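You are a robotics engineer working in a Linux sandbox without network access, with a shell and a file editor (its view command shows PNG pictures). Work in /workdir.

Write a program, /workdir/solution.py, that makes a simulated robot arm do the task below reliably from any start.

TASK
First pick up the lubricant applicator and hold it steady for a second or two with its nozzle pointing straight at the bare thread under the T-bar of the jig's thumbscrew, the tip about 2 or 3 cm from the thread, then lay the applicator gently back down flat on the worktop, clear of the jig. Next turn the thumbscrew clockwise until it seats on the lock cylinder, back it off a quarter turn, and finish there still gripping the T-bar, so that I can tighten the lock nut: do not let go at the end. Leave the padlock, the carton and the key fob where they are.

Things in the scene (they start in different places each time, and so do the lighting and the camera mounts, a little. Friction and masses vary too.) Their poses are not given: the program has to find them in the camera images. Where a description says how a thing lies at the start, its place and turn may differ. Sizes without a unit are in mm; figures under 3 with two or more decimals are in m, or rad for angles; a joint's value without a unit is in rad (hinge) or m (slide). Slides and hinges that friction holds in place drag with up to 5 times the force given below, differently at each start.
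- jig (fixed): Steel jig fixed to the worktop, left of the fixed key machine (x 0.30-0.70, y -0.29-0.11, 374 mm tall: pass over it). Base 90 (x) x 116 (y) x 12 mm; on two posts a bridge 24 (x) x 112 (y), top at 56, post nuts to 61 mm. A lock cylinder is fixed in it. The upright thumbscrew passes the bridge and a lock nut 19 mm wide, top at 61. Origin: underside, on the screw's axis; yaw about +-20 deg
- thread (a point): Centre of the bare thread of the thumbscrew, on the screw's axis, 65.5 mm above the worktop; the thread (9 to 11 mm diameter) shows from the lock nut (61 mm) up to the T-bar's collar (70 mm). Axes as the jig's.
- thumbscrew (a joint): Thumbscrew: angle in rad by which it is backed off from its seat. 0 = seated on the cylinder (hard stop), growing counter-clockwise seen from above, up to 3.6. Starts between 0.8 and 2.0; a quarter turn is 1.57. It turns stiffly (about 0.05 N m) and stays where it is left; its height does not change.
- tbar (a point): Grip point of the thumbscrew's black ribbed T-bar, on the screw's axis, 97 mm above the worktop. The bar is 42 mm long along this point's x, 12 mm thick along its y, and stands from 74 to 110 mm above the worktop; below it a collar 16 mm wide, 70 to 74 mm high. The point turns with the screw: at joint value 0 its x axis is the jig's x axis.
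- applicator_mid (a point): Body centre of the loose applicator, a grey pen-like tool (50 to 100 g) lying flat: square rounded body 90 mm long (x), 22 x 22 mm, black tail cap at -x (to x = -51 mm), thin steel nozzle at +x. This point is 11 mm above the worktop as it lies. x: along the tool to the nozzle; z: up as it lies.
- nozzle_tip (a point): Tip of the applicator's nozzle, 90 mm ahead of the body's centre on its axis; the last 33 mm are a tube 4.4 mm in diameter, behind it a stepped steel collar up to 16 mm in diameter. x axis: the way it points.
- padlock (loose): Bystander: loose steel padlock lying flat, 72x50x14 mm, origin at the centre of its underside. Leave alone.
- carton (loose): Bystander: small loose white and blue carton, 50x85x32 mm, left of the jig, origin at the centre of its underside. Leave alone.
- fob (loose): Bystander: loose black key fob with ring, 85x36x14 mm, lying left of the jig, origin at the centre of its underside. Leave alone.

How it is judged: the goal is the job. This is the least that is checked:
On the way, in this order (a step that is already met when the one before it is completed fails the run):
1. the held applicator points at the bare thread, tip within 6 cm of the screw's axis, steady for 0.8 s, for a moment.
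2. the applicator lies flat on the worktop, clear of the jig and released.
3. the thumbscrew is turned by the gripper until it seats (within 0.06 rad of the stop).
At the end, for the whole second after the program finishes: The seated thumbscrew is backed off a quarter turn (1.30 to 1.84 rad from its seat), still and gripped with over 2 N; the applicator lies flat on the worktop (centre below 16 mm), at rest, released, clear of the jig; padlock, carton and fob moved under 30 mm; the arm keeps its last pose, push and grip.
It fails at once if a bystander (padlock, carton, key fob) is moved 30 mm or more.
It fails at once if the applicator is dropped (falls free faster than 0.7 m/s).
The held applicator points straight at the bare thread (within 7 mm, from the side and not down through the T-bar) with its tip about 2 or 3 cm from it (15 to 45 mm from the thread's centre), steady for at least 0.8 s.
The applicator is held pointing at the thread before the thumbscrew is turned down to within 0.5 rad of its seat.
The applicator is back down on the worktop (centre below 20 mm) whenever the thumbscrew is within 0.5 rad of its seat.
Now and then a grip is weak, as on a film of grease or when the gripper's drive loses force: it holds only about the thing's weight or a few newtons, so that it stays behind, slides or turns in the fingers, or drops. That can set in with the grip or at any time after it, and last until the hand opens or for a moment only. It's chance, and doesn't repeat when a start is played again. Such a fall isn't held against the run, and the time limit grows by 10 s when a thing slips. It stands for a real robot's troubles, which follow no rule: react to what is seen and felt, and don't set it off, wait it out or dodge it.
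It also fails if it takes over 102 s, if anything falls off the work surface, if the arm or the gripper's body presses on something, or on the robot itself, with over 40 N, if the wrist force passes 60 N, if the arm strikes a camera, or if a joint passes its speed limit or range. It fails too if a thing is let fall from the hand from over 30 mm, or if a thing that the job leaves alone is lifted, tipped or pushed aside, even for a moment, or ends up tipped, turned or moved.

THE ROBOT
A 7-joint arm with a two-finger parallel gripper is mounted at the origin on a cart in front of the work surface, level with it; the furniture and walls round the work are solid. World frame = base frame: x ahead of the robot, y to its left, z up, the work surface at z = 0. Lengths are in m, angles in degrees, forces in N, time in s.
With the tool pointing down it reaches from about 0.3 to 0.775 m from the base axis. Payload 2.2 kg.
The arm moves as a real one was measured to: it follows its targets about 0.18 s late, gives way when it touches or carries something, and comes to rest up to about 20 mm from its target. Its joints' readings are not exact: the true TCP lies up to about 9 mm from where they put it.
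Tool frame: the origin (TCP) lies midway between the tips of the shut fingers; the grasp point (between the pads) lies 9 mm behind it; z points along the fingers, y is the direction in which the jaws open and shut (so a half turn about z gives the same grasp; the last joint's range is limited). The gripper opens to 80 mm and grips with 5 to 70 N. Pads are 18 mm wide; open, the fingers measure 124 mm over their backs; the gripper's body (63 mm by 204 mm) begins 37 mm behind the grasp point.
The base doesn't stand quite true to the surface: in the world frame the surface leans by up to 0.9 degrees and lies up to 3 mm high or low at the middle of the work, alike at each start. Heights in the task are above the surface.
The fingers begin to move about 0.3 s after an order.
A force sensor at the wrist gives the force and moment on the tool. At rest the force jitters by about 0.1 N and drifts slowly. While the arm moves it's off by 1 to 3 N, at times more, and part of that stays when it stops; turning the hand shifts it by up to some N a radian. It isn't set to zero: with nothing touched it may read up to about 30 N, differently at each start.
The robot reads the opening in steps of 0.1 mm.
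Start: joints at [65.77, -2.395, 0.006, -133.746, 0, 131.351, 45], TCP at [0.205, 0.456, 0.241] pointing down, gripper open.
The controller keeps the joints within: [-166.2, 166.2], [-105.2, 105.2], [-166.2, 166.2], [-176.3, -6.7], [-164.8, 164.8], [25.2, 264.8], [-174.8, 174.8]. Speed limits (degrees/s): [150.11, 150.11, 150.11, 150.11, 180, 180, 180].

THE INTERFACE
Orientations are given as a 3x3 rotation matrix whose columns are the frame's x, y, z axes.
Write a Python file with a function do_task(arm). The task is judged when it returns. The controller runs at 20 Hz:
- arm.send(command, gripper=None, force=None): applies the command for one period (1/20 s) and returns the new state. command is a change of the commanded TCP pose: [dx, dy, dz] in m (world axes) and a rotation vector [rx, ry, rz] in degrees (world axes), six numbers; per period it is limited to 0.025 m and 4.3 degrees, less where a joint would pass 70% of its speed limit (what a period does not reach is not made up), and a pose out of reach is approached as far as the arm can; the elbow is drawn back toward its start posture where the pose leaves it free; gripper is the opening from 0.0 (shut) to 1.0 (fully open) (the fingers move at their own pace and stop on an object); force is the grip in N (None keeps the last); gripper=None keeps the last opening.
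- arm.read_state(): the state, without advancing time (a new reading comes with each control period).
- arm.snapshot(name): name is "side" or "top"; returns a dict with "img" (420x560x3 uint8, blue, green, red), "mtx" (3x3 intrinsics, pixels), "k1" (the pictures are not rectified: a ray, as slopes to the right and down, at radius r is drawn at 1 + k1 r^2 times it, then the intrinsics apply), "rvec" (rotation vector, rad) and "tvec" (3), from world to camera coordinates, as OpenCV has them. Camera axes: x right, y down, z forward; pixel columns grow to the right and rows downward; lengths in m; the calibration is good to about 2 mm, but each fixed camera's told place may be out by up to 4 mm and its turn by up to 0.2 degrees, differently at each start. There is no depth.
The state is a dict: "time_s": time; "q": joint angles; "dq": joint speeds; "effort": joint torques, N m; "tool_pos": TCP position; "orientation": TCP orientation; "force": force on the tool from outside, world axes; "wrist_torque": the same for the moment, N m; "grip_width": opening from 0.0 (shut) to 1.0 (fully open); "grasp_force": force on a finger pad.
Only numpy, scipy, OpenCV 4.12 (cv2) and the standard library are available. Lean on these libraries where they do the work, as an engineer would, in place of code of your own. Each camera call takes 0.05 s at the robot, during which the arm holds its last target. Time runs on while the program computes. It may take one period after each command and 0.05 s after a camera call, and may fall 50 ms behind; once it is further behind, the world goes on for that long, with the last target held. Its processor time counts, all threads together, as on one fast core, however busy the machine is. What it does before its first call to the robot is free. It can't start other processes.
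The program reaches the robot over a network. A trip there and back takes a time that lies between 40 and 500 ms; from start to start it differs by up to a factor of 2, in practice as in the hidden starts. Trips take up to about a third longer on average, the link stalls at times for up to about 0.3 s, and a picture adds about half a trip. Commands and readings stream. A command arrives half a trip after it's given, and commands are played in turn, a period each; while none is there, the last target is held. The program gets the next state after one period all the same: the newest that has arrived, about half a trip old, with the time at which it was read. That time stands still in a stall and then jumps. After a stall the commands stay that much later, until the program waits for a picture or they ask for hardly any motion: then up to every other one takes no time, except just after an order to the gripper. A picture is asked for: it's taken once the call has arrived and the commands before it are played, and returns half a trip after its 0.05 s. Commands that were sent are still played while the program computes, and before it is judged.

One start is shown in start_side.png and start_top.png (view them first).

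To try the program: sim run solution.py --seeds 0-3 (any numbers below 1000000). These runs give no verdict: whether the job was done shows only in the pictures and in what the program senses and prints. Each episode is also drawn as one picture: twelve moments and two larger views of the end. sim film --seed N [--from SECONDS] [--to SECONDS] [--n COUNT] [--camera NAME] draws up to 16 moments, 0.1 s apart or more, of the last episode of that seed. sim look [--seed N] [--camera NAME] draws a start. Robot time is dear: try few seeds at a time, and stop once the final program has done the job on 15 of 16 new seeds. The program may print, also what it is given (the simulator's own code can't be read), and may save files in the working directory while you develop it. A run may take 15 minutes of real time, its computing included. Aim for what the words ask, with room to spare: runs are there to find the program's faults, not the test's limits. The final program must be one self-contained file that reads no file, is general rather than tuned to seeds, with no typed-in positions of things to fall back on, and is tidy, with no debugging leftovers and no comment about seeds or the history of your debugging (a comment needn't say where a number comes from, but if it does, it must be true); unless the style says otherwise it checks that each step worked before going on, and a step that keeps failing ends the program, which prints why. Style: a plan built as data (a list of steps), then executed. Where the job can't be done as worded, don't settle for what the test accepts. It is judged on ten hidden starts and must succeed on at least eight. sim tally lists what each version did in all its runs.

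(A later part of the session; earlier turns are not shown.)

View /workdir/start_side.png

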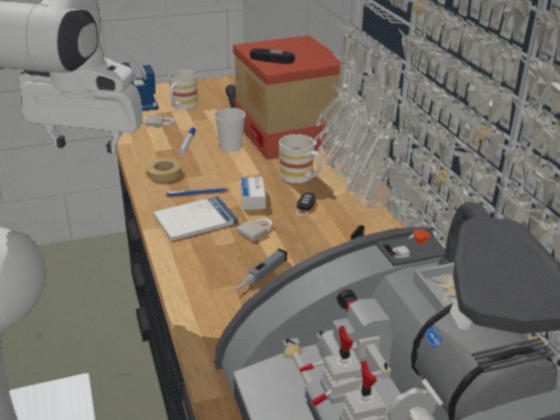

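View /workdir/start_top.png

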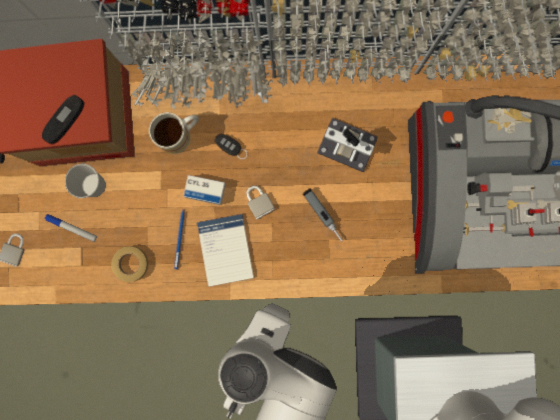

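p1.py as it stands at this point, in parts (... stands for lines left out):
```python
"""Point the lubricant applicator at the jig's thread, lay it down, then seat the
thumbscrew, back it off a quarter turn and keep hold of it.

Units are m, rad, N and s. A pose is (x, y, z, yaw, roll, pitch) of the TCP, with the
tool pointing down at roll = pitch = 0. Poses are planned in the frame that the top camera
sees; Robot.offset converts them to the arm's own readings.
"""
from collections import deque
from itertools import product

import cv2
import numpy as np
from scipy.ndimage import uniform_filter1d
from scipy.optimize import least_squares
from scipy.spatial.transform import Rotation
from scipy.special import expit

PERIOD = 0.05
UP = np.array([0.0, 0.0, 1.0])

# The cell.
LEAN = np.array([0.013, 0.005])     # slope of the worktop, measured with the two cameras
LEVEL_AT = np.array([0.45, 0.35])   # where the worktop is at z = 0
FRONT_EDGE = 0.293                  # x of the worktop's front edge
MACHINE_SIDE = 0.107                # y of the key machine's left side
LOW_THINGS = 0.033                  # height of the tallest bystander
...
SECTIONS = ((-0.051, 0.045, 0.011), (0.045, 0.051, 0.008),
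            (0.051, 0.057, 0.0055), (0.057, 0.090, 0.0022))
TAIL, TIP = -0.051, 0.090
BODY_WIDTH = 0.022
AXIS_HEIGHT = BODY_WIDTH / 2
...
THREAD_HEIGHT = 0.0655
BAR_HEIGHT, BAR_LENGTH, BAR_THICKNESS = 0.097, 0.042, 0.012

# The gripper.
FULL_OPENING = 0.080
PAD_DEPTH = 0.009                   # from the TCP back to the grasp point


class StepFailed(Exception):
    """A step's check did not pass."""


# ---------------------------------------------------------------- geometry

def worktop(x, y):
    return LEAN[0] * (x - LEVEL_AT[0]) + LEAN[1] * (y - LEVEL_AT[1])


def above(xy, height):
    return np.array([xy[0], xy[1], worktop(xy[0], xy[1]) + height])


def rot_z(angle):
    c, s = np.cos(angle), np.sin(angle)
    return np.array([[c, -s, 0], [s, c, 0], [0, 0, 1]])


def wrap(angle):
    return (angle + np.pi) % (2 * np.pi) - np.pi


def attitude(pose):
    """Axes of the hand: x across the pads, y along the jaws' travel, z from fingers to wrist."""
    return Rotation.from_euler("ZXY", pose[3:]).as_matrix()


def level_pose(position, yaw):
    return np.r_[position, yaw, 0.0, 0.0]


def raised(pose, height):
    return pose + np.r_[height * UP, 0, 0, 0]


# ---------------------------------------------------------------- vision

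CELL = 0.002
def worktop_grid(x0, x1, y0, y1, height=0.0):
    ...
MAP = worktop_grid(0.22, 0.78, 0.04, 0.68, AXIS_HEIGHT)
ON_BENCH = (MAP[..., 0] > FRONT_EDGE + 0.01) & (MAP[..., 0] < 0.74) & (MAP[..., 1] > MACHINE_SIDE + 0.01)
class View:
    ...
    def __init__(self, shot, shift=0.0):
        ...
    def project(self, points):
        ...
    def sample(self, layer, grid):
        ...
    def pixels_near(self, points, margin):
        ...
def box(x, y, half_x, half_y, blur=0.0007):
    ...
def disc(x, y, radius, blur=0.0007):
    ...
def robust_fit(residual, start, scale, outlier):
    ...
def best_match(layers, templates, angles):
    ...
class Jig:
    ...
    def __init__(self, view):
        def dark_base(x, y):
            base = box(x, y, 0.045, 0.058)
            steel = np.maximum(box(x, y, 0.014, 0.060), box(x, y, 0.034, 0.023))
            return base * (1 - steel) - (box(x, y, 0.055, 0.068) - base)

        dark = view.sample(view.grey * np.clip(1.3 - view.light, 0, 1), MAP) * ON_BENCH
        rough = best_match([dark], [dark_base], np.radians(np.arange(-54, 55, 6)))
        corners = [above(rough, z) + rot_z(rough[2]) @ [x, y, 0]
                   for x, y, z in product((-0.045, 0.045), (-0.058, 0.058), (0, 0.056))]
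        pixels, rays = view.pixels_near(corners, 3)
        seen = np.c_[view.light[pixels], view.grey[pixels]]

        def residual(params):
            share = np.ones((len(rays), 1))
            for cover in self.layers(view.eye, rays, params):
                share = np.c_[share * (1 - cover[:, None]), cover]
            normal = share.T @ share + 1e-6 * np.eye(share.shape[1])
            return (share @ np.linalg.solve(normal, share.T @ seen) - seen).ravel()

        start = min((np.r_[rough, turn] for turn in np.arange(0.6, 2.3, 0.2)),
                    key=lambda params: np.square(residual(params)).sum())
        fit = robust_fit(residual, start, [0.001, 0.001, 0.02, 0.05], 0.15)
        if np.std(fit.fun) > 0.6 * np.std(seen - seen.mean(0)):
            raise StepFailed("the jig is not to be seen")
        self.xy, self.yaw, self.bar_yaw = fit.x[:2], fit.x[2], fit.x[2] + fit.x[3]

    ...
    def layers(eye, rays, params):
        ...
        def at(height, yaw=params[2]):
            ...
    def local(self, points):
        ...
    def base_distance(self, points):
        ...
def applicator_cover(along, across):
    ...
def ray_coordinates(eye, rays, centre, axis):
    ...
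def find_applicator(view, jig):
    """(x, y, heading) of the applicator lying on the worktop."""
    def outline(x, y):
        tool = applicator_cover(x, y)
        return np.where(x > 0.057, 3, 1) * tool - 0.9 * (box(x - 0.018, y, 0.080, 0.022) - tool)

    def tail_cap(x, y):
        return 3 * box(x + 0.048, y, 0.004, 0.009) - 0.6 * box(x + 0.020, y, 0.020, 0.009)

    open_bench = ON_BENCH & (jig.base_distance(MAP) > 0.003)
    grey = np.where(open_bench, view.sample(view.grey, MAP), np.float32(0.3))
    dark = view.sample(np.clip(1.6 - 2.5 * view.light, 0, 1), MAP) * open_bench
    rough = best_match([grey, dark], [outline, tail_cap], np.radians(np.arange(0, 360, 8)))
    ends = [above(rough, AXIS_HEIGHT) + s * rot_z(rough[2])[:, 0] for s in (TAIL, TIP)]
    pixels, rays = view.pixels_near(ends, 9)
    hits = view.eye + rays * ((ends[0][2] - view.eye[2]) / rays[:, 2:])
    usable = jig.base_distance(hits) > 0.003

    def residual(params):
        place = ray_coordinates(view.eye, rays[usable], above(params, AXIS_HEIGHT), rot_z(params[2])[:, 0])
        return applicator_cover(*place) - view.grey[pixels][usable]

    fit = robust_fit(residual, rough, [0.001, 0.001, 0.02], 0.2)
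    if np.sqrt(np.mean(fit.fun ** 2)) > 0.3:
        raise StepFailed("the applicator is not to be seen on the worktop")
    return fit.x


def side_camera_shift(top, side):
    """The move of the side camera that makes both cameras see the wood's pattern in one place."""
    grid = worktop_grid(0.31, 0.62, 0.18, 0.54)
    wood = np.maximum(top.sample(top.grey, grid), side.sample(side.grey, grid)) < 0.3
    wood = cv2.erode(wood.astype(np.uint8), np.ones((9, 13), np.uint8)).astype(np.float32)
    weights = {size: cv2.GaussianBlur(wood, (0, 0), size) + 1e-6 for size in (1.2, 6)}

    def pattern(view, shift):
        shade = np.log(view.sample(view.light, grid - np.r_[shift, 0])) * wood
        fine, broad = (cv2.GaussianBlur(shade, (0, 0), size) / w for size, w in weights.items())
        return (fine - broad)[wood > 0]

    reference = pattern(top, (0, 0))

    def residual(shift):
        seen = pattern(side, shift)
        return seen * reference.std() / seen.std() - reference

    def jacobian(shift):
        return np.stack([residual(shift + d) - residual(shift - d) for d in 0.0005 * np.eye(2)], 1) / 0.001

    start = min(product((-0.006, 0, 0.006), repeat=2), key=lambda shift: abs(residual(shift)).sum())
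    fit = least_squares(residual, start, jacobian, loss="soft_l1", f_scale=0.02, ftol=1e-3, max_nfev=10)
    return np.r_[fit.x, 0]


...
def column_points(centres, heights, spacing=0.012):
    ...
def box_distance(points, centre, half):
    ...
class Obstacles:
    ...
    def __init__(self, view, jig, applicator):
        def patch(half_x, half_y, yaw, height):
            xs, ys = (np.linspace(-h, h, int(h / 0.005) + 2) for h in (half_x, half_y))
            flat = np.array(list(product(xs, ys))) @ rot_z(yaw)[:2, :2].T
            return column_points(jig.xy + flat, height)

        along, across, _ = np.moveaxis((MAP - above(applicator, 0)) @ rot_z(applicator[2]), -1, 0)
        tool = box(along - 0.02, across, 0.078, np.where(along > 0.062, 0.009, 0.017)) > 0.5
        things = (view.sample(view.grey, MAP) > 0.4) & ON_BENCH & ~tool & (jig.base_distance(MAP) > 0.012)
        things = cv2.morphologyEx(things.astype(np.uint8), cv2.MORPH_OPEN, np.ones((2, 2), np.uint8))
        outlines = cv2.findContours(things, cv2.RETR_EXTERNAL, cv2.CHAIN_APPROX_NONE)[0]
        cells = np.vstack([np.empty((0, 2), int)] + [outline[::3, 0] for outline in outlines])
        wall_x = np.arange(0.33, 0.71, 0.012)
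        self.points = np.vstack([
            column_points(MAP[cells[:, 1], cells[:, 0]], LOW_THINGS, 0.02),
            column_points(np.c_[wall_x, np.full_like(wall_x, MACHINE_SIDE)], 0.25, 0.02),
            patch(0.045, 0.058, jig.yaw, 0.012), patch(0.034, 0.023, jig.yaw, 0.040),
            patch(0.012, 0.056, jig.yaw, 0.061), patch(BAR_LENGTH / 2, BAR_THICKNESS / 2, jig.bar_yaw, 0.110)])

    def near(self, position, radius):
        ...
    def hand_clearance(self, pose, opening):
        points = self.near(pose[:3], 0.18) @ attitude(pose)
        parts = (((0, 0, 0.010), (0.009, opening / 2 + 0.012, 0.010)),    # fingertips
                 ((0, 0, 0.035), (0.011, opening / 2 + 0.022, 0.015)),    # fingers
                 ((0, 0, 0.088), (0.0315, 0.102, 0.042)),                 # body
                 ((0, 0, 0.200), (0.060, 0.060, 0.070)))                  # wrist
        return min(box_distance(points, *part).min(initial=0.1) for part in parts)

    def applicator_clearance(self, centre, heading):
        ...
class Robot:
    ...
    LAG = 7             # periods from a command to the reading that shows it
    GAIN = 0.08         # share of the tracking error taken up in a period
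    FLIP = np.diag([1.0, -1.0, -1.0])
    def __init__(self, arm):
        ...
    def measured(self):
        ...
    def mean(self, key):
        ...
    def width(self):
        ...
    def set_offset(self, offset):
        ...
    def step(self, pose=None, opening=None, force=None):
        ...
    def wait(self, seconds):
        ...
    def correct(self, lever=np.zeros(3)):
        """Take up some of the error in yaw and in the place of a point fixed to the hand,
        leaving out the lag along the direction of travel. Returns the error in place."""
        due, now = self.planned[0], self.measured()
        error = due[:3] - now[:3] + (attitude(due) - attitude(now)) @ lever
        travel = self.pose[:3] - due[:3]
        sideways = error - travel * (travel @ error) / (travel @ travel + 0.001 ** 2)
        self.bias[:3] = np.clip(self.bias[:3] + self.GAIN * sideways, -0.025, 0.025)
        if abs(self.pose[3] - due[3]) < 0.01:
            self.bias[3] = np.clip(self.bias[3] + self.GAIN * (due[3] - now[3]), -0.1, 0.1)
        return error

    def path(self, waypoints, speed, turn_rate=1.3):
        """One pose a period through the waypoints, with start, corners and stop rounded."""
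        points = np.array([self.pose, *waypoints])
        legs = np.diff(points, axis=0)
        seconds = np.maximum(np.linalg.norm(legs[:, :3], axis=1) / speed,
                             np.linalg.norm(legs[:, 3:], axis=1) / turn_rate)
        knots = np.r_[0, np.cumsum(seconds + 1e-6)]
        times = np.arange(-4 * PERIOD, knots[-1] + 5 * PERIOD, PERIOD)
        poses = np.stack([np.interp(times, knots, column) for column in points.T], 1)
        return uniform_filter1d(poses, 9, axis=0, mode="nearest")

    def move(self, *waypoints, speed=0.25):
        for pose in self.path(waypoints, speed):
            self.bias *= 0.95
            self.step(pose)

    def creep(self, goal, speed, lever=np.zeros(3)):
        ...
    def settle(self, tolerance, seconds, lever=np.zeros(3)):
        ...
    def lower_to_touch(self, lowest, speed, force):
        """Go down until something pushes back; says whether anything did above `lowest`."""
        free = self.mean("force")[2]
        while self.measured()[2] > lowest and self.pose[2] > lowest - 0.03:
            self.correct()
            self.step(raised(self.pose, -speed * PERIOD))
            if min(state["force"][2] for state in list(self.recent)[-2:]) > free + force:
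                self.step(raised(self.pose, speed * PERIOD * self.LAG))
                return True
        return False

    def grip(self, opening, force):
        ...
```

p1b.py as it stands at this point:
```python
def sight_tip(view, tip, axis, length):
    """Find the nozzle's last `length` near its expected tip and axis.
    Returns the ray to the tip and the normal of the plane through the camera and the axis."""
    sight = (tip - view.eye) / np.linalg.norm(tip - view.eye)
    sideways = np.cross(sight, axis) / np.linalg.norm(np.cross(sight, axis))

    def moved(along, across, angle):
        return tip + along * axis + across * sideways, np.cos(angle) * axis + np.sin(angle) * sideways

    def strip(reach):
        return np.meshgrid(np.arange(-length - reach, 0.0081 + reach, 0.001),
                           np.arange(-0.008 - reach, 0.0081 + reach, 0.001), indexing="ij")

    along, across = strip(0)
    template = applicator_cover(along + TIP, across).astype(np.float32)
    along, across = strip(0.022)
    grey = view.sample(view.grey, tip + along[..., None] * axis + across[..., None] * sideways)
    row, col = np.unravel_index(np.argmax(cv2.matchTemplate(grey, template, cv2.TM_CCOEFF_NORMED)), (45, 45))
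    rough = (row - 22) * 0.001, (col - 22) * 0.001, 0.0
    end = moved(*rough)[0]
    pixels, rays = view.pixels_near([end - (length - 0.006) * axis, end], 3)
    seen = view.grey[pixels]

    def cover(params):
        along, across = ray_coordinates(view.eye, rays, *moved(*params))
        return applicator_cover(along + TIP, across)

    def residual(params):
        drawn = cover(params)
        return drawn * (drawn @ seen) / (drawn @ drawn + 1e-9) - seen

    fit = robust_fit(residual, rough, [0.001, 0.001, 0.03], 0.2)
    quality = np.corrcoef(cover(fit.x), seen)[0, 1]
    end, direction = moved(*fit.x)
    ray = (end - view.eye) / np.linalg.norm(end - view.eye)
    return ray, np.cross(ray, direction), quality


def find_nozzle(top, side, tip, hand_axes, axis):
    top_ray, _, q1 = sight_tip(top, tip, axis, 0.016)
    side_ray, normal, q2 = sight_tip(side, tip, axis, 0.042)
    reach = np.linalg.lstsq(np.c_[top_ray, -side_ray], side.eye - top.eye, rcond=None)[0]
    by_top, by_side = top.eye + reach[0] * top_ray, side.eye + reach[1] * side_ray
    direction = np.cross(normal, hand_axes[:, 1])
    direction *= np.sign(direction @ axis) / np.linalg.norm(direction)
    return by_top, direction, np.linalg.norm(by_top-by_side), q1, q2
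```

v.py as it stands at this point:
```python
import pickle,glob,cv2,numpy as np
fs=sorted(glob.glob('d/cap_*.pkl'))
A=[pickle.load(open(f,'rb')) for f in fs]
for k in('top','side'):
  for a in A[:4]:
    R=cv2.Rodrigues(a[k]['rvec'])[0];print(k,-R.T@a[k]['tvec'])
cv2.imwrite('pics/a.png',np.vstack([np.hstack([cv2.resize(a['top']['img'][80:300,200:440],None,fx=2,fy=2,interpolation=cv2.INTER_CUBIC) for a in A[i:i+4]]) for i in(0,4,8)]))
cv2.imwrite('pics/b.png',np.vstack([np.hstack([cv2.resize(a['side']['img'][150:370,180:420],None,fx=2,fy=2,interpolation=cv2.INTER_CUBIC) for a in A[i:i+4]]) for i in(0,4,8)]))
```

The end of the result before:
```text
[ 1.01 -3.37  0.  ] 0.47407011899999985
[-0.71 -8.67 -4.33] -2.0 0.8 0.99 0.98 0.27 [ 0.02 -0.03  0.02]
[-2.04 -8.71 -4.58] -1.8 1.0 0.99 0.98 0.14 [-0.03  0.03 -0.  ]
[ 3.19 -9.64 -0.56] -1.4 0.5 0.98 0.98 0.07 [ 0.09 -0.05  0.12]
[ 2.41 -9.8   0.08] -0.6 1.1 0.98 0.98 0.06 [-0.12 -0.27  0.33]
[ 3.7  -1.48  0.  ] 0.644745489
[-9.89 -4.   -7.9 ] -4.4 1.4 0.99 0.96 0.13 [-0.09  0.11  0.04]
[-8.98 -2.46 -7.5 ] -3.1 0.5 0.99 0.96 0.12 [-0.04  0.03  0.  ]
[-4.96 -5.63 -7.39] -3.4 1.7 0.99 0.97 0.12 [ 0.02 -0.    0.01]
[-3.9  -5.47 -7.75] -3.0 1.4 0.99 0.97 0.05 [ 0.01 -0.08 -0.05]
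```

```bash
cd /workdir; python3 - <<'E'
s=open('p1.py').read()
s=s.replace('''from collections import deque
''','''from collections import Counter, deque, namedtuple
''')
s=s.replace("np.arange(0.6, 2.3, 0.2)","np.arange(0, 2.3, 0.2)")
# nozzle
s=s.replace('''def side_camera_shift(''','''def sight_tip(view, tip, axis, length):
    """Find the nozzle's last `length` near its expected tip and axis.
    Returns the ray to the tip and the normal of the plane through the camera and the axis."""
    sideways = unit(np.cross(tip - view.eye, axis))
    reach = 22  # mm searched each way

    def moved(along, across, angle):
        return tip + along * axis + across * sideways, np.cos(angle) * axis + np.sin(angle) * sideways

    def strip(margin):
        return np.mgrid[-round(length * 1000) - margin:9 + margin, -8 - margin:9 + margin] / 1000

    along, across = strip(0)
    template = applicator_cover(along + TIP, across).astype(np.float32)
    along, across = strip(reach)
    grey = view.sample(view.grey, tip + along[..., None] * axis + across[..., None] * sideways)
    col, row = cv2.minMaxLoc(cv2.matchTemplate(grey, template, cv2.TM_CCOEFF_NORMED))[3]
    rough = (row - reach) / 1000, (col - reach) / 1000, 0.0
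    end = moved(*rough)[0]
    pixels, rays = view.pixels_near([end - (length - 0.006) * axis, end], 3)
    seen = view.grey[pixels]

    def cover(params):
        along, across = ray_coordinates(view.eye, rays, *moved(*params))
        return applicator_cover(along + TIP, across)

    def residual(params):
        drawn = cover(params)
        return drawn * (drawn @ seen) / (drawn @ drawn + 1e-9) - seen

    fit = robust_fit(residual, rough, [0.001, 0.001, 0.03], 0.2)
    require(np.std(fit.fun) < 0.5 * np.std(seen), "the nozzle is not where the hand should hold it")
    end, direction = moved(*fit.x)
    return unit(end - view.eye), np.cross(end - view.eye, direction)


def find_nozzle(top, side, tip, axis, jaw_axis):
    """The held nozzle's tip and direction, from both cameras."""
    top_ray, _ = sight_tip(top, tip, axis, 0.024)
    side_ray, normal = sight_tip(side, tip, axis, 0.042)
    depths = np.linalg.lstsq(np.c_[top_ray, -side_ray], side.eye - top.eye, rcond=None)[0]
    by_top, by_side = top.eye + depths[0] * top_ray, side.eye + depths[1] * side_ray
    require(np.linalg.norm(by_top - by_side) < 0.005, "the cameras disagree about the nozzle")
    direction = unit(np.cross(normal, jaw_axis))
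    return by_top, direction * np.sign(direction @ axis)


def side_camera_shift(''')
s=s.replace('''    """A step's check did not pass."""
''','''    """A step's check did not pass."""


def require(condition, problem):
    if not condition:
        raise StepFailed(problem)
''')
s=s.replace('''        if np.std(fit.fun) > 0.6 * np.std(seen - seen.mean(0)):
            raise StepFailed("the jig is not to be seen")
''','''        require(np.std(fit.fun) < 0.6 * np.std(seen - seen.mean(0)), "the jig is not to be seen")
''')
s=s.replace('''    if np.sqrt(np.mean(fit.fun ** 2)) > 0.3:
        raise StepFailed("the applicator is not to be seen on the worktop")
''','''    require(np.sqrt(np.mean(fit.fun ** 2)) < 0.3, "the applicator is not to be seen on the worktop")
''')
s=s.replace('''def wrap(angle):''','''def unit(vector):
    return vector / np.linalg.norm(vector)


def wrap(angle):''')
s=s.replace('''def level_pose(position, yaw):
    return np.r_[position, yaw, 0.0, 0.0]
''','''def pose_placing(point, place, angles):
    """The pose with these angles that puts a point fixed to the hand at `place`."""
    return np.r_[place - attitude(np.r_[place, angles]) @ point, angles]
''')
s=s.replace('''        self.points = np.vstack([
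            column_points(MAP[cells[:, 1], cells[:, 0]], LOW_THINGS, 0.02),
            column_points(np.c_[wall_x, np.full_like(wall_x, MACHINE_SIDE)], 0.25, 0.02),
''','''        self.wall = column_points(np.c_[wall_x, np.full_like(wall_x, MACHINE_SIDE)], 0.25, 0.02)
        self.things = np.vstack([
            column_points(MAP[cells[:, 1], cells[:, 0]], LOW_THINGS, 0.02),
''')
s=s.replace('''jig.bar_yaw, 0.110)])
''','''jig.bar_yaw, 0.110)])
        self.points = np.vstack([self.wall, self.things])
''')
s=s.replace('''((0, 0, 0.088), (0.0315, 0.102, 0.042)),                 # body
                 ((0, 0, 0.200), (0.060, 0.060, 0.070)))                  # wrist''','''((0, 0, 0.113), (0.0315, 0.102, 0.067)),                 # body
                 ((0, 0, 0.200), (0.050, 0.050, 0.080)))                  # wrist''')
s=s.replace("def path(self, waypoints, speed, turn_rate=1.3)","def path(self, waypoints, speed, turn_rate=1.1)").replace("speed=0.25):","speed=0.2):")
s=s.replace('''        if abs(self.pose[3] - due[3]) < 0.01:
            self.bias[3] = np.clip(self.bias[3] + self.GAIN * (due[3] - now[3]), -0.1, 0.1)
''','''        if np.allclose(self.pose[3:], due[3:], atol=0.01):
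            twist = dead_band(due[3:] - now[3:], np.array([0, 0.012, 0.012]))
            self.bias[3:] = np.clip(self.bias[3:] + self.GAIN * twist, -0.1, 0.1)
''').replace("some of the error in yaw and","some of the error in attitude and")
s=s.replace('''def raised(pose''','''def dead_band(value, width):
    return value - np.clip(value, -width, width)


def raised(pose''')
s=s.replace("self.bias *= 0.95","self.bias[:3] *= 0.95")
s=s.replace('''        """Go down until something pushes back; says whether anything did above `lowest`."""''','''        """Go down until something pushes back. Returns the pose there, or None at `lowest`."""''')
s=s.replace('''                self.step(raised(self.pose, speed * PERIOD * self.LAG))
                return True
        return False
''','''                self.step(raised(self.pose, speed * PERIOD * self.LAG))
                return self.measured()
        return None
''')
s+='''

# ---------------------------------------------------------------- the job

Grasp = namedtuple("Grasp", "pose opening facing lean")     # facing: +1 if the nozzle is at the hand's +x
Hold = namedtuple("Hold", "tip axis")                       # the nozzle, in the hand's axes
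BarGrip = namedtuple("BarGrip", "twist lean width")         # twist: hand's yaw less the bar's

APPLICATOR_FORCE, BAR_FORCE = 35.0, 50.0
STANDOFF = 0.025                # from the nozzle's tip to the thread's centre
AIM_SECONDS = 1.6
LEAN_BACK = np.radians(10)      # leaning the hand toward the tail shows the nozzle to the top camera
CARRY_HEIGHT = 0.055
ROOM = 0.022                    # clearance that covers the errors of arm and cameras
YAW_RANGE = np.radians([-65, 220])      # hand yaws that the last joint allows all over the bench
FLAT_GRIP = BarGrip(0.0, 0.0, BAR_THICKNESS)
LEANING_FLAT_GRIP = BarGrip(0.0, np.radians(25), BAR_THICKNESS)
LEANING_END_GRIP = BarGrip(np.pi / 2, np.radians(25), BAR_LENGTH)
HANDOVER = np.pi / 4            # bar yaw at which the two leaning grips take over from each other
WRIST_SENSOR = 0.219            # from the TCP up to the force sensor


def fingertip_drop(angles, opening):
    """How far the lowest corner of the fingertips lies below the TCP."""
    return (opening / 2 + 0.010) * abs(np.sin(angles[1])) + 0.009 * abs(np.sin(angles[2]))


class Job:
    """What is known of the scene, and the steps that the plan is made of."""

    def __init__(self, arm):
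        self.arm = arm
        self.robot = Robot(arm)
        self.home = self.robot.pose.copy()
        self.side_shift = None
        self.jig = self.applicator = self.obstacles = None
        self.grasp = self.hold = self.bar_grip = None
        self.aim_heading = self.viewing_pose = self.aimed_pose = None
        self.picked = self.released = None
        self.offset_clues = {}
        self.aimed = False
        self.seat_yaw = None

    # -- helpers

    def clearance(self, pose, opening, hold=None):
        room = self.obstacles.hand_clearance(pose, opening)
        if hold is not None:
            axes = attitude(pose)
            axis = axes @ hold.axis
            centre = pose[:3] + axes @ hold.tip - TIP * axis
            room = min(room, self.obstacles.applicator_clearance(centre, np.arctan2(axis[1], axis[0])))
        return room

    def travel(self, goal, opening=BODY_WIDTH):
        """Go to `goal` by the lowest route that is clear, swinging away from the machine if need be."""
        start = self.robot.pose
        wanted = min(ROOM + 0.005, *(self.clearance(end, opening, self.hold) - 0.002 for end in (start, goal)))
        for height, least_y in product((CARRY_HEIGHT, 0.08, 0.11, 0.15), (0.0, 0.25)):
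            up, over = (np.maximum(end, np.r_[-np.inf, -np.inf, height, [-np.inf] * 3]) for end in (start, goal))
            out, back = (np.r_[end[0], max(end[1], least_y), end[2:]] for end in (up, over))
            if all(self.clearance(pose, opening, self.hold) > wanted for pose in np.linspace(out, back, 14)):
                break
        self.robot.move(up, out, back, over, goal)

    def require_held(self):
        require(0.016 < self.robot.width < 0.032, "the applicator is not in the fingers")
        require(self.robot.mean("grasp_force") > APPLICATOR_FORCE / 2, "the grip on the applicator is weak")

    def update_offset(self, **clues):
        """Each clue is (direction, the arm's horizontal offset along it)."""
        self.offset_clues.update(clues)
        rows = [direction[:2] for direction, _ in self.offset_clues.values()] + list(0.25 * np.eye(2))
        values = [value for _, value in self.offset_clues.values()] + [0, 0]
        offset = np.linalg.lstsq(np.array(rows), np.array(values), rcond=None)[0]
        self.robot.set_offset(np.r_[np.clip(offset, -0.015, 0.015), self.robot.offset[2]])

    def lies_clear(self):
        axis = rot_z(self.applicator[2])[:, 0]
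        points = above(self.applicator, AXIS_HEIGHT) + np.linspace(TAIL, TIP, 15)[:, None] * axis
        return self.jig.base_distance(points).min() > 0.025

    def aiming_pose(self, hold, heading, standoff):
        angles = heading + (np.pi if self.grasp.facing < 0 else 0), 0, -self.grasp.facing * self.grasp.lean
        return pose_placing(hold.tip + standoff * hold.axis, above(self.jig.xy, THREAD_HEIGHT), angles)

    def aim_error(self, pose):
        """How far the nozzle's line misses the thread, and how far ahead of the tip that lies."""
        to_thread = (above(self.jig.xy, THREAD_HEIGHT) - pose[:3]) @ attitude(pose) - self.hold.tip
        return np.linalg.norm(np.cross(to_thread, self.hold.axis)), to_thread @ self.hold.axis

    # -- planning

    def plan_grasp(self):
        """The plainest grasp that leaves the hand room: it may shift along the body, lean,
        roll about it, or come askew so that closing the jaws swings the applicator round."""
        heading = self.applicator[2]
        turn = (heading - np.radians(-20)) % (2 * np.pi)
        facing = 1 if turn < np.pi else -1
        yaw = np.radians(-20) + turn % np.pi
        options = sorted(
            (0.12 * abs(shift) + 0.012 * abs(lean - LEAN_BACK) + 0.022 * abs(roll) + 0.020 * abs(skew)
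             + 0.2 * (0.019 - gap), shift, lean, roll, skew, gap)
            for shift, lean, roll, skew, gap in product(
                (0, 0.013, -0.013, 0.025, -0.025), LEAN_BACK + np.radians([0, 12, -10, -22]),
                np.radians([0, 9, -9, 17, -17]), np.radians([0, 14, -14, 28, -28]), (0.019, 0.014)))
        best = (-np.inf, 0, None)
        for cost, shift, lean, roll, skew, gap in options:
            if ROOM - cost <= best[0]:
                break
            opening = 2 * gap + BODY_WIDTH / np.cos(skew) + 0.018 * abs(np.tan(skew))
            angles = yaw + skew, roll, -facing * lean
            middle = above(self.applicator, AXIS_HEIGHT) + shift * rot_z(heading)[:, 0]
            height = max(fingertip_drop(angles, opening), 0.004)
            pose = pose_placing((AXIS_HEIGHT - height) * UP, middle, angles)
            if height + attitude(pose)[2] @ UP * 0.046 - abs(attitude(pose)[2]) @ [0.0315, 0.102, 0] < 0.010:
                continue
            room = min(ROOM, self.obstacles.hand_clearance(pose, opening))
            if skew:
                swung = middle - shift * rot_z(heading + skew)[:, 0]
                room = min(room, self.obstacles.applicator_clearance(swung, heading + skew) + 0.006)
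            if room - cost > best[0]:
                centre = (middle - pose[:3]) @ attitude(pose)
                axis = np.array([facing * np.cos(lean), 0, -np.sin(lean)])
                best = (room - cost, room, (Grasp(pose, opening, facing, lean), Hold(centre + (TIP - shift) * axis, axis)))
        require(best[1] > 0.003, "there is no room for the hand round the applicator")
        return best[2]

    def plan_aim(self):
        """Choose the side to point from, and where to show the nozzle to both cameras on the way."""
        self.aim_heading = max(np.radians([-20, -28, -36, -44, -12, -4]), key=lambda heading: min(
            ROOM, self.clearance(self.aiming_pose(self.hold, heading, STANDOFF), BODY_WIDTH, self.hold)))
        angles = self.aiming_pose(self.hold, self.aim_heading, STANDOFF)[3:]
        angles[2] = -self.grasp.facing * max(self.grasp.lean, 0.7 * LEAN_BACK)
        clutter = [KDTree(view.project(self.obstacles.things)) for view in (self.top, self.side)]

        def merit(tip):
            pose = pose_placing(self.hold.tip, tip, angles)
            nozzle = tip + np.linspace(-0.04, 0.005, 5)[:, None] * (attitude(pose) @ self.hold.axis)
            backdrop = min(tree.query(view.project(nozzle))[0].min()
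                           for tree, view in zip(clutter, (self.top, self.side)))
            room = self.clearance(pose, BODY_WIDTH, self.hold)
            return min(backdrop / 14, 1) + 3 * min(room / ROOM, 1) - np.linalg.norm(tip - above(self.jig.xy, 0.06))

        tips = [above((x, y), z) for x, y, z in product(
            (0.42, 0.44, 0.46, 0.48), np.arange(0.24, 0.37, 0.02), (0.06, 0.085, 0.11))]
        self.viewing_pose = pose_placing(self.hold.tip, max(tips, key=merit), angles)

    def plan_resting_pose(self):
        """A free place for the applicator, turned well away from the aiming direction so that
        seeing it there tells the rest of the arm's offset."""
        start = self.robot.pose
        centre = self.hold.tip - TIP * self.hold.axis
        options = []
        for x, y, yaw in product(np.arange(0.36, 0.53, 0.02), np.arange(0.20, 0.43, 0.02), np.radians(range(0, 180, 15))):
            angles = yaw, 0, -self.grasp.facing * self.grasp.lean
            reach = self.grasp.facing * np.cos(yaw)
            if x + min(TIP * reach, TAIL * reach) > FRONT_EDGE + 0.035:
                cost = (0.02 * np.hypot(x - start[0], y - start[1]) + 0.001 * abs(yaw - start[3])
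                        + 0.02 * max(0, 0.8 - abs(np.sin(yaw - np.radians(-20)))))
                options.append((cost, x, y, angles))
        best = (-np.inf, None)
        for cost, x, y, angles in sorted(options):
            if 0.04 - cost <= best[0]:
                break
            place = above((x, y), AXIS_HEIGHT)
            heading = angles[0] + (np.pi if self.grasp.facing < 0 else 0)
            room = min(0.04, self.obstacles.applicator_clearance(place, heading) - 0.01)
            if room - cost > best[0]:
                pose = pose_placing(centre, place, angles)
                room = min(room, self.obstacles.hand_clearance(pose, 0.05) + 0.01)
                best = max(best, (room - cost, pose), key=lambda option: option[0])
        return best[1]

    # -- steps with the applicator

    def look(self):
        self.top = View(self.arm.snapshot("top"))
        if self.side_shift is None:
            shot = self.arm.snapshot("side")
            self.side_shift = side_camera_shift(self.top, View(shot))
            self.side = View(shot, self.side_shift)
        self.jig = Jig(self.top)
        self.applicator = find_applicator(self.top, self.jig)
        self.obstacles = Obstacles(self.top, self.jig, self.applicator)

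    def pick_up(self):
        robot = self.robot
        self.grasp, hold = self.plan_grasp()
        pose, opening = self.grasp.pose, self.grasp.opening
        robot.step(opening=opening, force=APPLICATOR_FORCE)
        self.travel(raised(pose, 0.04), opening)
        robot.settle(0.003, 2.5)
        touch = robot.lower_to_touch(pose[2] - 0.02, 0.022, 2.5)
        require(touch is not None, "the fingers did not find the worktop")
        height = touch[2] - worktop(*touch[:2]) - fingertip_drop(touch[3:], opening)
        require(height + robot.offset[2] < 0.015, "the fingers came down on something")
        robot.set_offset(robot.offset + height * UP)
        robot.creep(pose, 0.02)
        robot.settle(np.array([0.004, 0.004, 0.0015]), 1.5)
        robot.grip(0, APPLICATOR_FORCE)
        self.require_held()
        now = robot.measured()
        axis = rot_z(self.applicator[2])[:, 0]
        centre = now[:3] + attitude(now) @ (hold.tip - TIP * hold.axis)
        self.picked = axis, (centre + robot.offset - above(self.applicator, AXIS_HEIGHT)) @ axis
        self.hold = Hold(hold.tip + (worktop(*now[:2]) + AXIS_HEIGHT - centre[2]) * UP, hold.axis)
        robot.move(raised(pose, CARRY_HEIGHT - pose[2]), speed=0.12)
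        robot.wait(0.3)
        self.require_held()

    def see_nozzle(self):
        """Go to the viewing pose; returns the nozzle's tip and direction there."""
        self.travel(self.viewing_pose)
        self.robot.wait(0.6)
        top, side = View(self.arm.snapshot("top")), View(self.arm.snapshot("side"), self.side_shift)
        self.robot.wait(0.25)
        self.require_held()
        now = self.robot.measured()
        axes = attitude(now)
        return find_nozzle(top, side, now[:3] + axes @ self.hold.tip, axes @ self.hold.axis, axes[:, 1])

    def adopt_hold(self, tip, direction):
        now = self.robot.measured()
        self.hold = Hold((tip - now[:3]) @ attitude(now), direction @ attitude(now))
        sag = np.arcsin(self.hold.axis[2]) + self.grasp.lean
        require(abs(sag) < np.radians(9), "the applicator has turned in the fingers")

    def measure_nozzle(self):
        self.plan_aim()
        tip, direction = self.see_nozzle()
        require(self.robot.width < BODY_WIDTH + 0.0008, "the applicator is askew in the fingers")
        now = self.robot.measured()
        axes = attitude(now)
        error = now[:3] + self.robot.offset + axes @ self.hold.tip - tip
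        ahead = rot_z(self.aim_heading)[:, 0]
        # A grip that is off along the body shows alike here and at the pick-up, and so drops out.
        self.update_offset(held_across=(axes[:, 1], error[:2] @ axes[:2, 1]),
                           held_along=(0.5 * (ahead - self.picked[0]), 0.5 * (error @ ahead - self.picked[1])))
        self.adopt_hold(tip, direction)

    def aim(self):
        robot = self.robot
        lever = self.hold.tip + STANDOFF * self.hold.axis
        self.travel(self.aiming_pose(self.hold, self.aim_heading, STANDOFF + 0.035))
        robot.creep(self.aiming_pose(self.hold, self.aim_heading, STANDOFF), 0.03, lever)
        robot.settle(np.array([0.0025, 0.0012, 0.0012]), 5, lever)
        robot.wait(0.4)
        poses = []
        for _ in range(round(AIM_SECONDS / PERIOD)):
            robot.step()
            poses.append(robot.measured())
        self.aimed_pose = np.mean(poses, axis=0)
        robot.move(self.aiming_pose(self.hold, self.aim_heading, STANDOFF + 0.035), speed=0.1)
        self.require_held()
        require(np.ptp(poses, axis=0)[:3].max() < 0.002, "the hand was not steady")

    def review_hold(self):
        self.adopt_hold(*self.see_nozzle())

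    def confirm_aim(self):
        miss, distance = self.aim_error(self.aimed_pose)
        require(miss < 0.0045 and abs(distance - STANDOFF) < 0.008,
                f"the nozzle was {miss * 1000:.0f} mm off the thread, {distance * 1000:.0f} mm from it")
        self.aimed = True

    def lay_down(self):
        robot = self.robot
        pose = self.plan_resting_pose()
        self.travel(raised(pose, 0.03))
        robot.settle(0.004, 1.0)
        if robot.width > 0.01:
            touch = robot.lower_to_touch(pose[2] - 0.015, 0.018, 2.0)
            if touch is not None and touch[2] > pose[2] + 0.007:
                # It hangs low or aslant: let it slide and swing flat in a loose grip.
                robot.step(force=5)
                robot.creep(pose, 0.018)
                robot.wait(0.4)
            robot.wait(0.2)
            now = robot.measured()
            self.released = now[:3] + robot.offset + attitude(now) @ (self.hold.tip - TIP * self.hold.axis) * [1, 1, 0]
        self.hold = None
        robot.grip(0.05, 20)
        require(robot.width > 0.04, "the fingers did not open")

    def withdraw(self):
        self.travel(self.home, self.robot.width)
        self.robot.wait(0.2)

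    def check_resting(self):
        released, self.released = self.released, None
        require(self.lies_clear(), "the applicator does not lie clear of the jig")
        if released is not None:
            across = rot_z(self.applicator[2])[:, 1]
            error = (released - above(self.applicator, 0)) @ across
            if abs(error) < 0.018:
                self.update_offset(laid_across=(across, error))

    # -- steps with the thumbscrew

    def bar_pose(self, grip, yaw):
        """The hand's pose on the T-bar; a leaning grip leans away from the machine."""
        angles = yaw + grip.twist, 0, grip.lean
        return pose_placing(PAD_DEPTH * UP, above(self.jig.xy, BAR_HEIGHT), angles)

    def bar_yaw(self):
        return self.robot.measured()[3] - self.bar_grip.twist

    def bar_torque(self):
        lever = WRIST_SENSOR * attitude(self.robot.pose)[:, 2]
        return (self.robot.mean("wrist_torque") + np.cross(lever, self.robot.mean("force")))[2]

    def bar_legs(self, start, end):
        """The turn as (grip, yaw to turn to). Close to the machine the hand's long side must not
        swing through the y direction, so two leaning grips share the work."""
        swing = max(abs(rot_z(yaw)[1]) @ [0.0315, 0.102, 0] for yaw in np.linspace(self.jig.yaw, self.jig.yaw + 2, 20))
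        if self.jig.xy[1] - swing > MACHINE_SIDE + 0.004:
            return [(FLAT_GRIP, end)]
        first, last = (LEANING_FLAT_GRIP if yaw > HANDOVER else LEANING_END_GRIP for yaw in (start, end))
        if first is last or (abs(start - HANDOVER) < 0.1 and self.bar_grip is None):
            return [(last, end)]
        return [(first, HANDOVER), (last, end)]

    def require_bar(self):
        widths = [state["grip_width"] * FULL_OPENING for state in self.robot.recent]
        require(abs(np.median(widths) - self.bar_grip.width) < 0.004, "the T-bar is not square in the fingers")
        require(self.robot.mean("grasp_force") > BAR_FORCE / 4, "the grip on the T-bar is weak")

    def give_way(self, pose):
        """Step to `pose`, letting the screw's axis guide the hand."""
        push = dead_band(self.robot.mean("force") - self.free_force, 3.0)
        self.robot.bias[:3] += np.clip(0.0005 * push, -0.01, 0.01) * PERIOD
        self.robot.step(pose)

    def release_bar(self):
        self.jig.bar_yaw = self.bar_yaw()
        self.robot.grip(self.bar_grip.width + 0.036, 20)
        self.bar_grip = None
        self.robot.move(raised(self.robot.pose, 0.05), speed=0.12)

    def take_bar(self, grip):
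        robot = self.robot
        if self.bar_grip is grip:
            return
        if self.bar_grip is not None:
            self.release_bar()
        pose, opening = self.bar_pose(grip, self.jig.bar_yaw), grip.width + 0.036
        robot.step(opening=opening)
        self.travel(raised(pose, 0.05), opening)
        robot.settle(0.004, 1.5)
        require(robot.lower_to_touch(pose[2] + 0.012, 0.035, 6) is None, "the fingers came down on the T-bar")
        robot.creep(pose, 0.03)
        robot.settle(0.002, 2)
        self.free_force = robot.mean("force")
        robot.grip(0, BAR_FORCE)
        self.bar_grip = grip
        self.require_bar()

    def turn_bar(self, end):
        start = self.jig.bar_yaw if self.bar_grip is None else self.bar_yaw()
        for grip, yaw in self.bar_legs(start, end):
            self.take_bar(grip)
            yaws = np.linspace(self.robot.pose[3] - grip.twist, yaw, 12)
            for pose in self.robot.path([self.bar_pose(grip, y) for y in yaws], 0.05, 0.5):
                self.give_way(pose)
                self.require_bar()

    def seat_screw(self):
        self.turn_bar(self.jig.yaw + 0.15)
        running = self.bar_torque()
        yaw = self.jig.yaw + 0.15
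        while self.bar_torque() < running + 0.3:
            self.require_bar()
            require(yaw > self.jig.yaw - 0.3, "the thumbscrew did not come to a stop")
            yaw -= 0.08 * PERIOD
            self.give_way(self.bar_pose(self.bar_grip, yaw))
        require(abs(self.bar_yaw() - self.jig.yaw) < 0.1, "the thumbscrew did not stop at its seat")
        self.seat_yaw = self.bar_yaw()

    def back_off(self):
        goal = self.seat_yaw + np.pi / 2
        self.turn_bar(goal)
        for _ in range(24):
            self.robot.correct_yaw()
            self.give_way(self.robot.pose)
        self.robot.wait(0.8)
        self.require_bar()
        require(abs(self.bar_yaw() - goal) < 0.1, "the thumbscrew is not a quarter turn from its seat")

    # -- recovery

    def start_afresh(self):
        """Put down or let go of what is in the hand, and clear the cameras' view."""
        if self.bar_grip is not None:
            self.release_bar()
        elif self.hold is not None and self.robot.width > 0.01:
            self.lay_down()
        else:
            self.hold = None
            self.robot.grip(max(self.robot.width, 0.05), 20)
        self.released = None
        if self.obstacles is not None:
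            self.withdraw()


# ---------------------------------------------------------------- the plan

def applicator_to_do(job):
    return not (job.aimed and job.lies_clear())


def aim_to_do(job):
    return not job.aimed


def seating_to_do(job):
    return job.seat_yaw is None


# A step runs if `needed`. After its n-th failure the plan goes on from the n-th step named in
# `retries`, emptying the hand first if that is a step that looks; with none left, it ends.
Step = namedtuple("Step", "name action retries needed", defaults=[lambda job: True])
LOOK, AIM, LOOK_AGAIN = "look at the bench", "point at the thread", "look at the T-bar"
PLAN = [
    Step(LOOK, Job.look, [LOOK] * 2),
    Step("pick up the applicator", Job.pick_up, [LOOK] * 3, applicator_to_do),
    Step("measure the nozzle in the hand", Job.measure_nozzle, [LOOK] * 2, aim_to_do),
    Step(AIM, Job.aim, [LOOK] * 2, aim_to_do),
    Step("measure the nozzle again", Job.review_hold, [LOOK] * 2, aim_to_do),
    Step("confirm the aim", Job.confirm_aim, [AIM, LOOK, AIM], aim_to_do),
    Step("lay the applicator down", Job.lay_down, [LOOK] * 2, lambda job: job.hold is not None),
    Step("withdraw", Job.withdraw, []),
    Step(LOOK_AGAIN, Job.look, [LOOK_AGAIN] * 2),
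    Step("check that the applicator lies clear", Job.check_resting, [LOOK] * 2),
    Step("seat the thumbscrew", Job.seat_screw, [LOOK_AGAIN] * 3, seating_to_do),
    Step("back off a quarter turn and hold", Job.back_off, [LOOK_AGAIN] * 3),
]


def do_task(arm):
    job = Job(arm)
    names = [step.name for step in PLAN]
    failures = Counter()
    index, afresh = 0, False
    while index < len(PLAN):
        step = PLAN[index]
        try:
            if afresh:
                job.start_afresh()
            if step.needed(job):
                step.action(job)
                print(f"{job.robot.state['time_s']:5.1f} s  {step.name}: done")
            index, afresh = index + 1, False
        except StepFailed as problem:
            print(f"{job.robot.state['time_s']:5.1f} s  {step.name}: {problem}")
            if failures[step.name] == len(step.retries):
                print(f"Giving up: '{step.name}' keeps failing: {problem}.")
                return
            index = names.index(step.retries[failures[step.name]])
            afresh = PLAN[index].action is Job.look
            failures[step.name] += 1
'''
s=s.replace("from scipy.spatial.transform","from scipy.spatial import KDTree\nfrom scipy.spatial.transform")
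s=s.replace("            self.robot.correct_yaw()\n","            self.robot.bias[3] += 0.04 * (self.robot.planned[0][3] - self.robot.measured()[3])\n")
open('solution.py','w').write(s)
E
cat > t7.py <<'E'
import pickle,glob,time
from solution import *
np.set_printoptions(suppress=True,precision=3)
ids={l.split()[1]:l.split()[0] for l in open('ids.txt')}
st=pickle.load(open('d/cap_4138322.pkl','rb'))['s']
class A:
    def __init__(s,a): s.a=a
    def read_state(s): return st
    def snapshot(s,n): return s.a[n]
for f in sorted(glob.glob('d/cap_*.pkl')):
  try:
    j=Job(A(pickle.load(open(f,'rb'))));t0=time.process_time();j.look();t1=time.process_time()
    j.grasp,j.hold=j.plan_grasp();t2=time.process_time();g=j.grasp;j.plan_aim();t3=time.process_time();j.robot.pose=j.viewing_pose;r=j.plan_resting_pose()
    yaw0=j.applicator[2]+(np.pi if g.facing<0 else 0)
    print(f[6:13],ids.get(f[6:13]),'shift %.0f lean %.0f roll %.0f skew %.0f op %.0f room %.0f'%((TIP-j.hold.tip@j.hold.axis)*1e3,np.degrees(g.lean),np.degrees(g.pose[4]),np.degrees(wrap(g.pose[3]-yaw0)),g.opening*1e3,1e3*j.obstacles.hand_clearance(g.pose,g.opening)),'| aim %.0f'%np.degrees(j.aim_heading),j.viewing_pose[:3],'| rest',r[:4],'%.0f'%(1e3*j.clearance(r,.05,j.hold)),len(j.bar_legs(2,0)),(j.side_shift[:2]*1e3).round(1),'t %.1f %.1f %.1f %.1f'%(t1-t0,t2-t1,t3-t2,time.process_time()-t3))
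  except StepFailed as e: print(f,e)
E
OMP_NUM_THREADS=1 python3 t7.py
```

```text
3681833 23: shift 1 lean 10 roll 0 skew 0 op 60 room 77 | aim -12 [0.393 0.258 0.053] | rest [0.4   0.259 0.003 1.833] 65 1 [ 3.7 -1.5] t 1.1 0.0 0.1 0.0
3723223 27: shift 1 lean 10 roll 0 skew 0 op 60 room 50 | aim -12 [0.393 0.298 0.053] | rest [0.381 0.301 0.003 0.785] 53 1 [ 1.  -3.4] t 1.1 0.0 0.1 0.0
3770537 25: shift 14 lean 10 roll 0 skew 0 op 60 room 30 | aim -4 [0.404 0.305 0.053] | rest [0.404 0.286 0.003 1.833] 48 1 [-4.6 -7.3] t 1.3 0.0 0.1 0.0
3788792 42: shift 1 lean 10 roll 0 skew 0 op 60 room 41 | aim -4 [0.391 0.286 0.053] | rest [0.4   0.279 0.003 1.833] 65 1 [-1.6 -7.2] t 1.2 0.0 0.1 0.0
3806885 21: shift 1 lean 10 roll 9 skew 0 op 60 room 27 | aim -12 [0.393 0.259 0.057] | rest [0.4   0.26  0.007 0.785] 38 1 [8.8 9.9] t 1.1 0.0 0.1 0.0
3826188 None shift -1 lean 10 roll -17 skew -28 op 72 room 15 | aim -4 [0.35  0.286 0.064] | rest [0.36  0.279 0.014 1.047] 53 1 [-3.  -5.1] t 0.9 1.3 0.1 0.0
3831402 None shift 1 lean 10 roll 0 skew 0 op 60 room 36 | aim -4 [0.391 0.306 0.053] | rest [0.401 0.301 0.003 0.785] 72 1 [5.  2.8] t 0.9 0.0 0.1 0.0
3868601 None shift 14 lean 10 roll 0 skew 0 op 60 room 21 | aim -4 [0.404 0.325 0.053] | rest [0.404 0.306 0.003 1.833] 64 1 [ 4.7 -0.2] t 0.9 0.0 0.1 0.0
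3919972 20: shift 1 lean 10 roll 0 skew -0 op 60 room 58 | aim -4 [0.391 0.326 0.053] | rest [0.4   0.319 0.003 1.833] 56 1 [-1.6  1.5] t 1.0 0.0 0.1 0.0
3926692 31: shift -24 lean 10 roll 0 skew 0 op 60 room 23 | aim -4 [0.366 0.308 0.053] | rest [0.363 0.263 0.003 0.785] 41 1 [10.1  8.6] t 1.0 0.0 0.1 0.0
3954957 35: shift 1 lean 10 roll 0 skew 0 op 60 room 85 | aim -20 [0.377 0.31  0.053] | rest [0.381 0.301 0.003 0.785] 56 1 [0.7 4.8] t 1.0 0.0 0.2 0.0
3957096 None shift 1 lean 10 roll 0 skew 0 op 60 room 28 | aim -12 [0.393 0.318 0.053] | rest [0.381 0.321 0.003 0.785] 53 1 [ 1.4 -4.7] t 1.2 0.0 0.1 0.0
3967757 28: shift 13 lean 10 roll 17 skew 0 op 50 room 19 | aim -4 [0.403 0.365 0.061] | rest [0.403 0.308 0.011 1.833] 52 1 [2.  5.6] t 1.1 0.4 0.1 0.0
3968975 30: shift 1 lean 10 roll 0 skew 0 op 60 room 31 | aim -20 [0.357 0.31  0.053] | rest [0.36  0.319 0.003 1.833] 52 1 [-4.6 -3.3] t 1.0 0.0 0.1 0.0
3980773 41: shift 1 lean 10 roll 9 skew 0 op 60 room 21 | aim -4 [0.391 0.306 0.057] | rest [0.4   0.299 0.007 1.833] 56 1 [-2.4  2.3] t 1.1 0.0 0.1 0.0
3985675 22: shift 26 lean 10 roll 0 skew -14 op 65 room 24 | aim -4 [0.356 0.264 0.052] | rest [0.367 0.315 0.003 1.833] 31 1 [ 0.9 -2.8] t 0.9 0.1 0.2 0.1
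3999340 32: shift 1 lean 10 roll 0 skew 0 op 60 room 21 | aim -4 [0.391 0.306 0.053] | rest [0.46  0.241 0.004 1.571] 32 1 [-0.1  3.1] t 1.1 0.0 0.1 0.2
3999448 37: shift 1 lean 10 roll 0 skew 0 op 60 room 34 | aim -4 [0.391 0.246 0.053] | rest [0.401 0.261 0.003 0.785] 38 1 [2.  3.9] t 0.9 0.0 0.1 0.0
4004371 None shift 1 lean 10 roll 0 skew 0 op 60 room 43 | aim -36 [0.408 0.292 0.053] | rest [0.401 0.301 0.003 0.785] 63 1 [-6.8 -6.5] t 1.0 0.0 0.1 0.0
4015489 26: shift 1 lean 10 roll 0 skew 0 op 60 room 33 | aim -4 [0.391 0.246 0.053] | rest [0.4   0.259 0.003 1.833] 65 2 [-1.   7.1] t 1.0 0.0 0.1 0.0
4020213 40: shift 26 lean 10 roll 0 skew 0 op 50 room 5 | aim -12 [0.398 0.293 0.053] | rest [0.387 0.295 0.003 1.833] 35 1 [-11.4 -10.7] t 0.9 1.2 0.1 0.0
4043652 29: shift 1 lean 10 roll 0 skew 0 op 60 room 40 | aim -12 [0.393 0.278 0.053] | rest [0.401 0.281 0.003 0.785] 52 1 [-2.4 -1.6] t 1.0 0.0 0.1 0.0
4050538 None shift -0 lean 0 roll 9 skew 0 op 60 room 22 | aim -12 [0.393 0.318 0.044] | rest [0.4   0.32  0.005 1.833] 43 1 [-4.6  8.8] t 1.0 0.0 0.1 0.0
4067746 16: shift 0 lean 0 roll 0 skew 0 op 60 room 27 | aim -4 [0.352 0.306 0.042] | rest [0.38  0.3   0.003 0.785] 49 1 [-2.5  0.7] t 1.0 0.0 0.1 0.0
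4074435 None shift 1 lean 10 roll 0 skew 0 op 60 room 77 | aim -20 [0.397 0.27  0.053] | rest [0.4   0.279 0.003 1.833] 100 1 [-1.9  6.1] t 0.8 0.0 0.1 0.0
4085473 34: shift 1 lean 10 roll 0 skew 0 op 60 room 28 | aim -20 [0.397 0.27  0.053] | rest [0.401 0.281 0.003 0.785] 58 2 [-3.9 -4.1] t 1.0 0.0 0.1 0.0
4093185 None shift -22 lean 22 roll 0 skew 14 op 65 room 20 | aim -12 [0.37  0.263 0.053] | rest [0.374 0.282 0.003 1.833] 65 1 [-2.2  3.9] t 0.9 0.4 0.1 0.0
4096316 None shift -24 lean 10 roll 0 skew -28 op 72 room 15 | aim -28 [0.38  0.333 0.053] | rest [0.363 0.283 0.003 0.785] 57 1 [ 0.4 -2.9] t 1.0 1.3 0.1 0.0
4107485 38: shift 1 lean 10 roll 0 skew 0 op 60 room 47 | aim -4 [0.391 0.246 0.053] | rest [0.4   0.259 0.003 1.833] 65 1 [-3.9 -0. ] t 1.0 0.0 0.1 0.0
4108584 None shift 1 lean 10 roll 0 skew 0 op 60 room 31 | aim -28 [0.402 0.282 0.053] | rest [0.4   0.279 0.003 1.833] 60 1 [-1.2  2. ] t 0.9 0.0 0.2 0.0
4111684 19: shift 1 lean 10 roll 0 skew 0 op 60 room 39 | aim -4 [0.391 0.266 0.053] | rest [0.401 0.261 0.003 0.785] 38 1 [2.  5.3] t 0.9 0.0 0.1 0.0
4135533 None shift 1 lean 10 roll 0 skew 0 op 60 room 50 | aim -4 [0.391 0.326 0.053] | rest [0.401 0.321 0.003 0.785] 66 1 [ 9.4 -0.2] t 0.9 0.0 0.1 0.0
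4137656 15: shift 1 lean 10 roll 0 skew 0 op 60 room 27 | aim -20 [0.357 0.31  0.053] | rest [0.361 0.321 0.003 1.047] 42 1 [0.7 4.5] t 1.0 0.0 0.1 0.0
4138322 None shift 1 lean 10 roll 0 skew 0 op 60 room 37 | aim -12 [0.393 0.278 0.053] | rest [0.401 0.281 0.003 0.785] 58 1 [5.  0.8] t 0.9 0.0 0.1 0.0
4140222 43: shift 1 lean 10 roll 0 skew 0 op 60 room 49 | aim -4 [0.391 0.286 0.053] | rest [0.4   0.279 0.003 1.833] 67 1 [-4.4  6.6] t 0.9 0.0 0.1 0.0
4156861 17: shift 1 lean 10 roll 0 skew -0 op 60 room 51 | aim -20 [0.397 0.29  0.053] | rest [0.4   0.299 0.003 1.833] 62 1 [0.6 8.3] t 0.9 0.0 0.1 0.0
4160214 36: shift -0 lean 10 roll -17 skew 0 op 60 room 20 | aim -20 [0.335 0.351 0.062] | rest [0.36  0.38  0.012 1.309] 28 1 [-4.1 -3.1] t 1.1 0.2 0.2 0.2
4177660 24: shift -12 lean 10 roll 0 skew 0 op 60 room 21 | aim -4 [0.378 0.247 0.078] | rest [0.452 0.272 0.004 0.785] 31 2 [-0.3 13.2] t 1.1 0.0 0.1 0.1
4178451 None shift -27 lean 22 roll -17 skew 0 op 60 room 18 | aim -4 [0.364 0.348 0.064] | rest [0.353 0.366 0.014 1.833] 56 1 [ 1.9 -4.7] t 1.1 0.8 0.1 0.0
4188421 14: shift 1 lean 10 roll 0 skew 0 op 60 room 45 | aim -12 [0.393 0.298 0.053] | rest [0.4   0.299 0.003 1.833] 89 1 [0.6 7.9] t 1.1 0.0 0.1 0.0
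4190737 39: shift -24 lean 10 roll 9 skew 0 op 60 room 23 | aim -4 [0.306 0.328 0.056] | rest [0.348 0.259 0.006 1.047] 40 1 [-0.7  0.2] t 0.9 0.1 0.1 0.0
4191743 None shift 14 lean 10 roll 0 skew 0 op 60 room 24 | aim -36 [0.419 0.345 0.053] | rest [0.41  0.35  0.003 0.785] 47 1 [ 3.5 -1.2] t 0.9 0.0 0.1 0.0
4195650 33: shift -15 lean 22 roll 17 skew -14 op 65 room 16 | aim -36 [0.355 0.342 0.064] | rest [0.364 0.354 0.014 1.309] 33 1 [1.5 2.9] t 0.9 0.9 0.1 0.0
4206149 18: shift 1 lean 10 roll -9 skew 0 op 60 room 29 | aim -12 [0.393 0.319 0.057] | rest [0.4   0.319 0.007 1.833] 44 1 [ 2.9 -2.1] t 1.0 0.0 0.1 0.0
```

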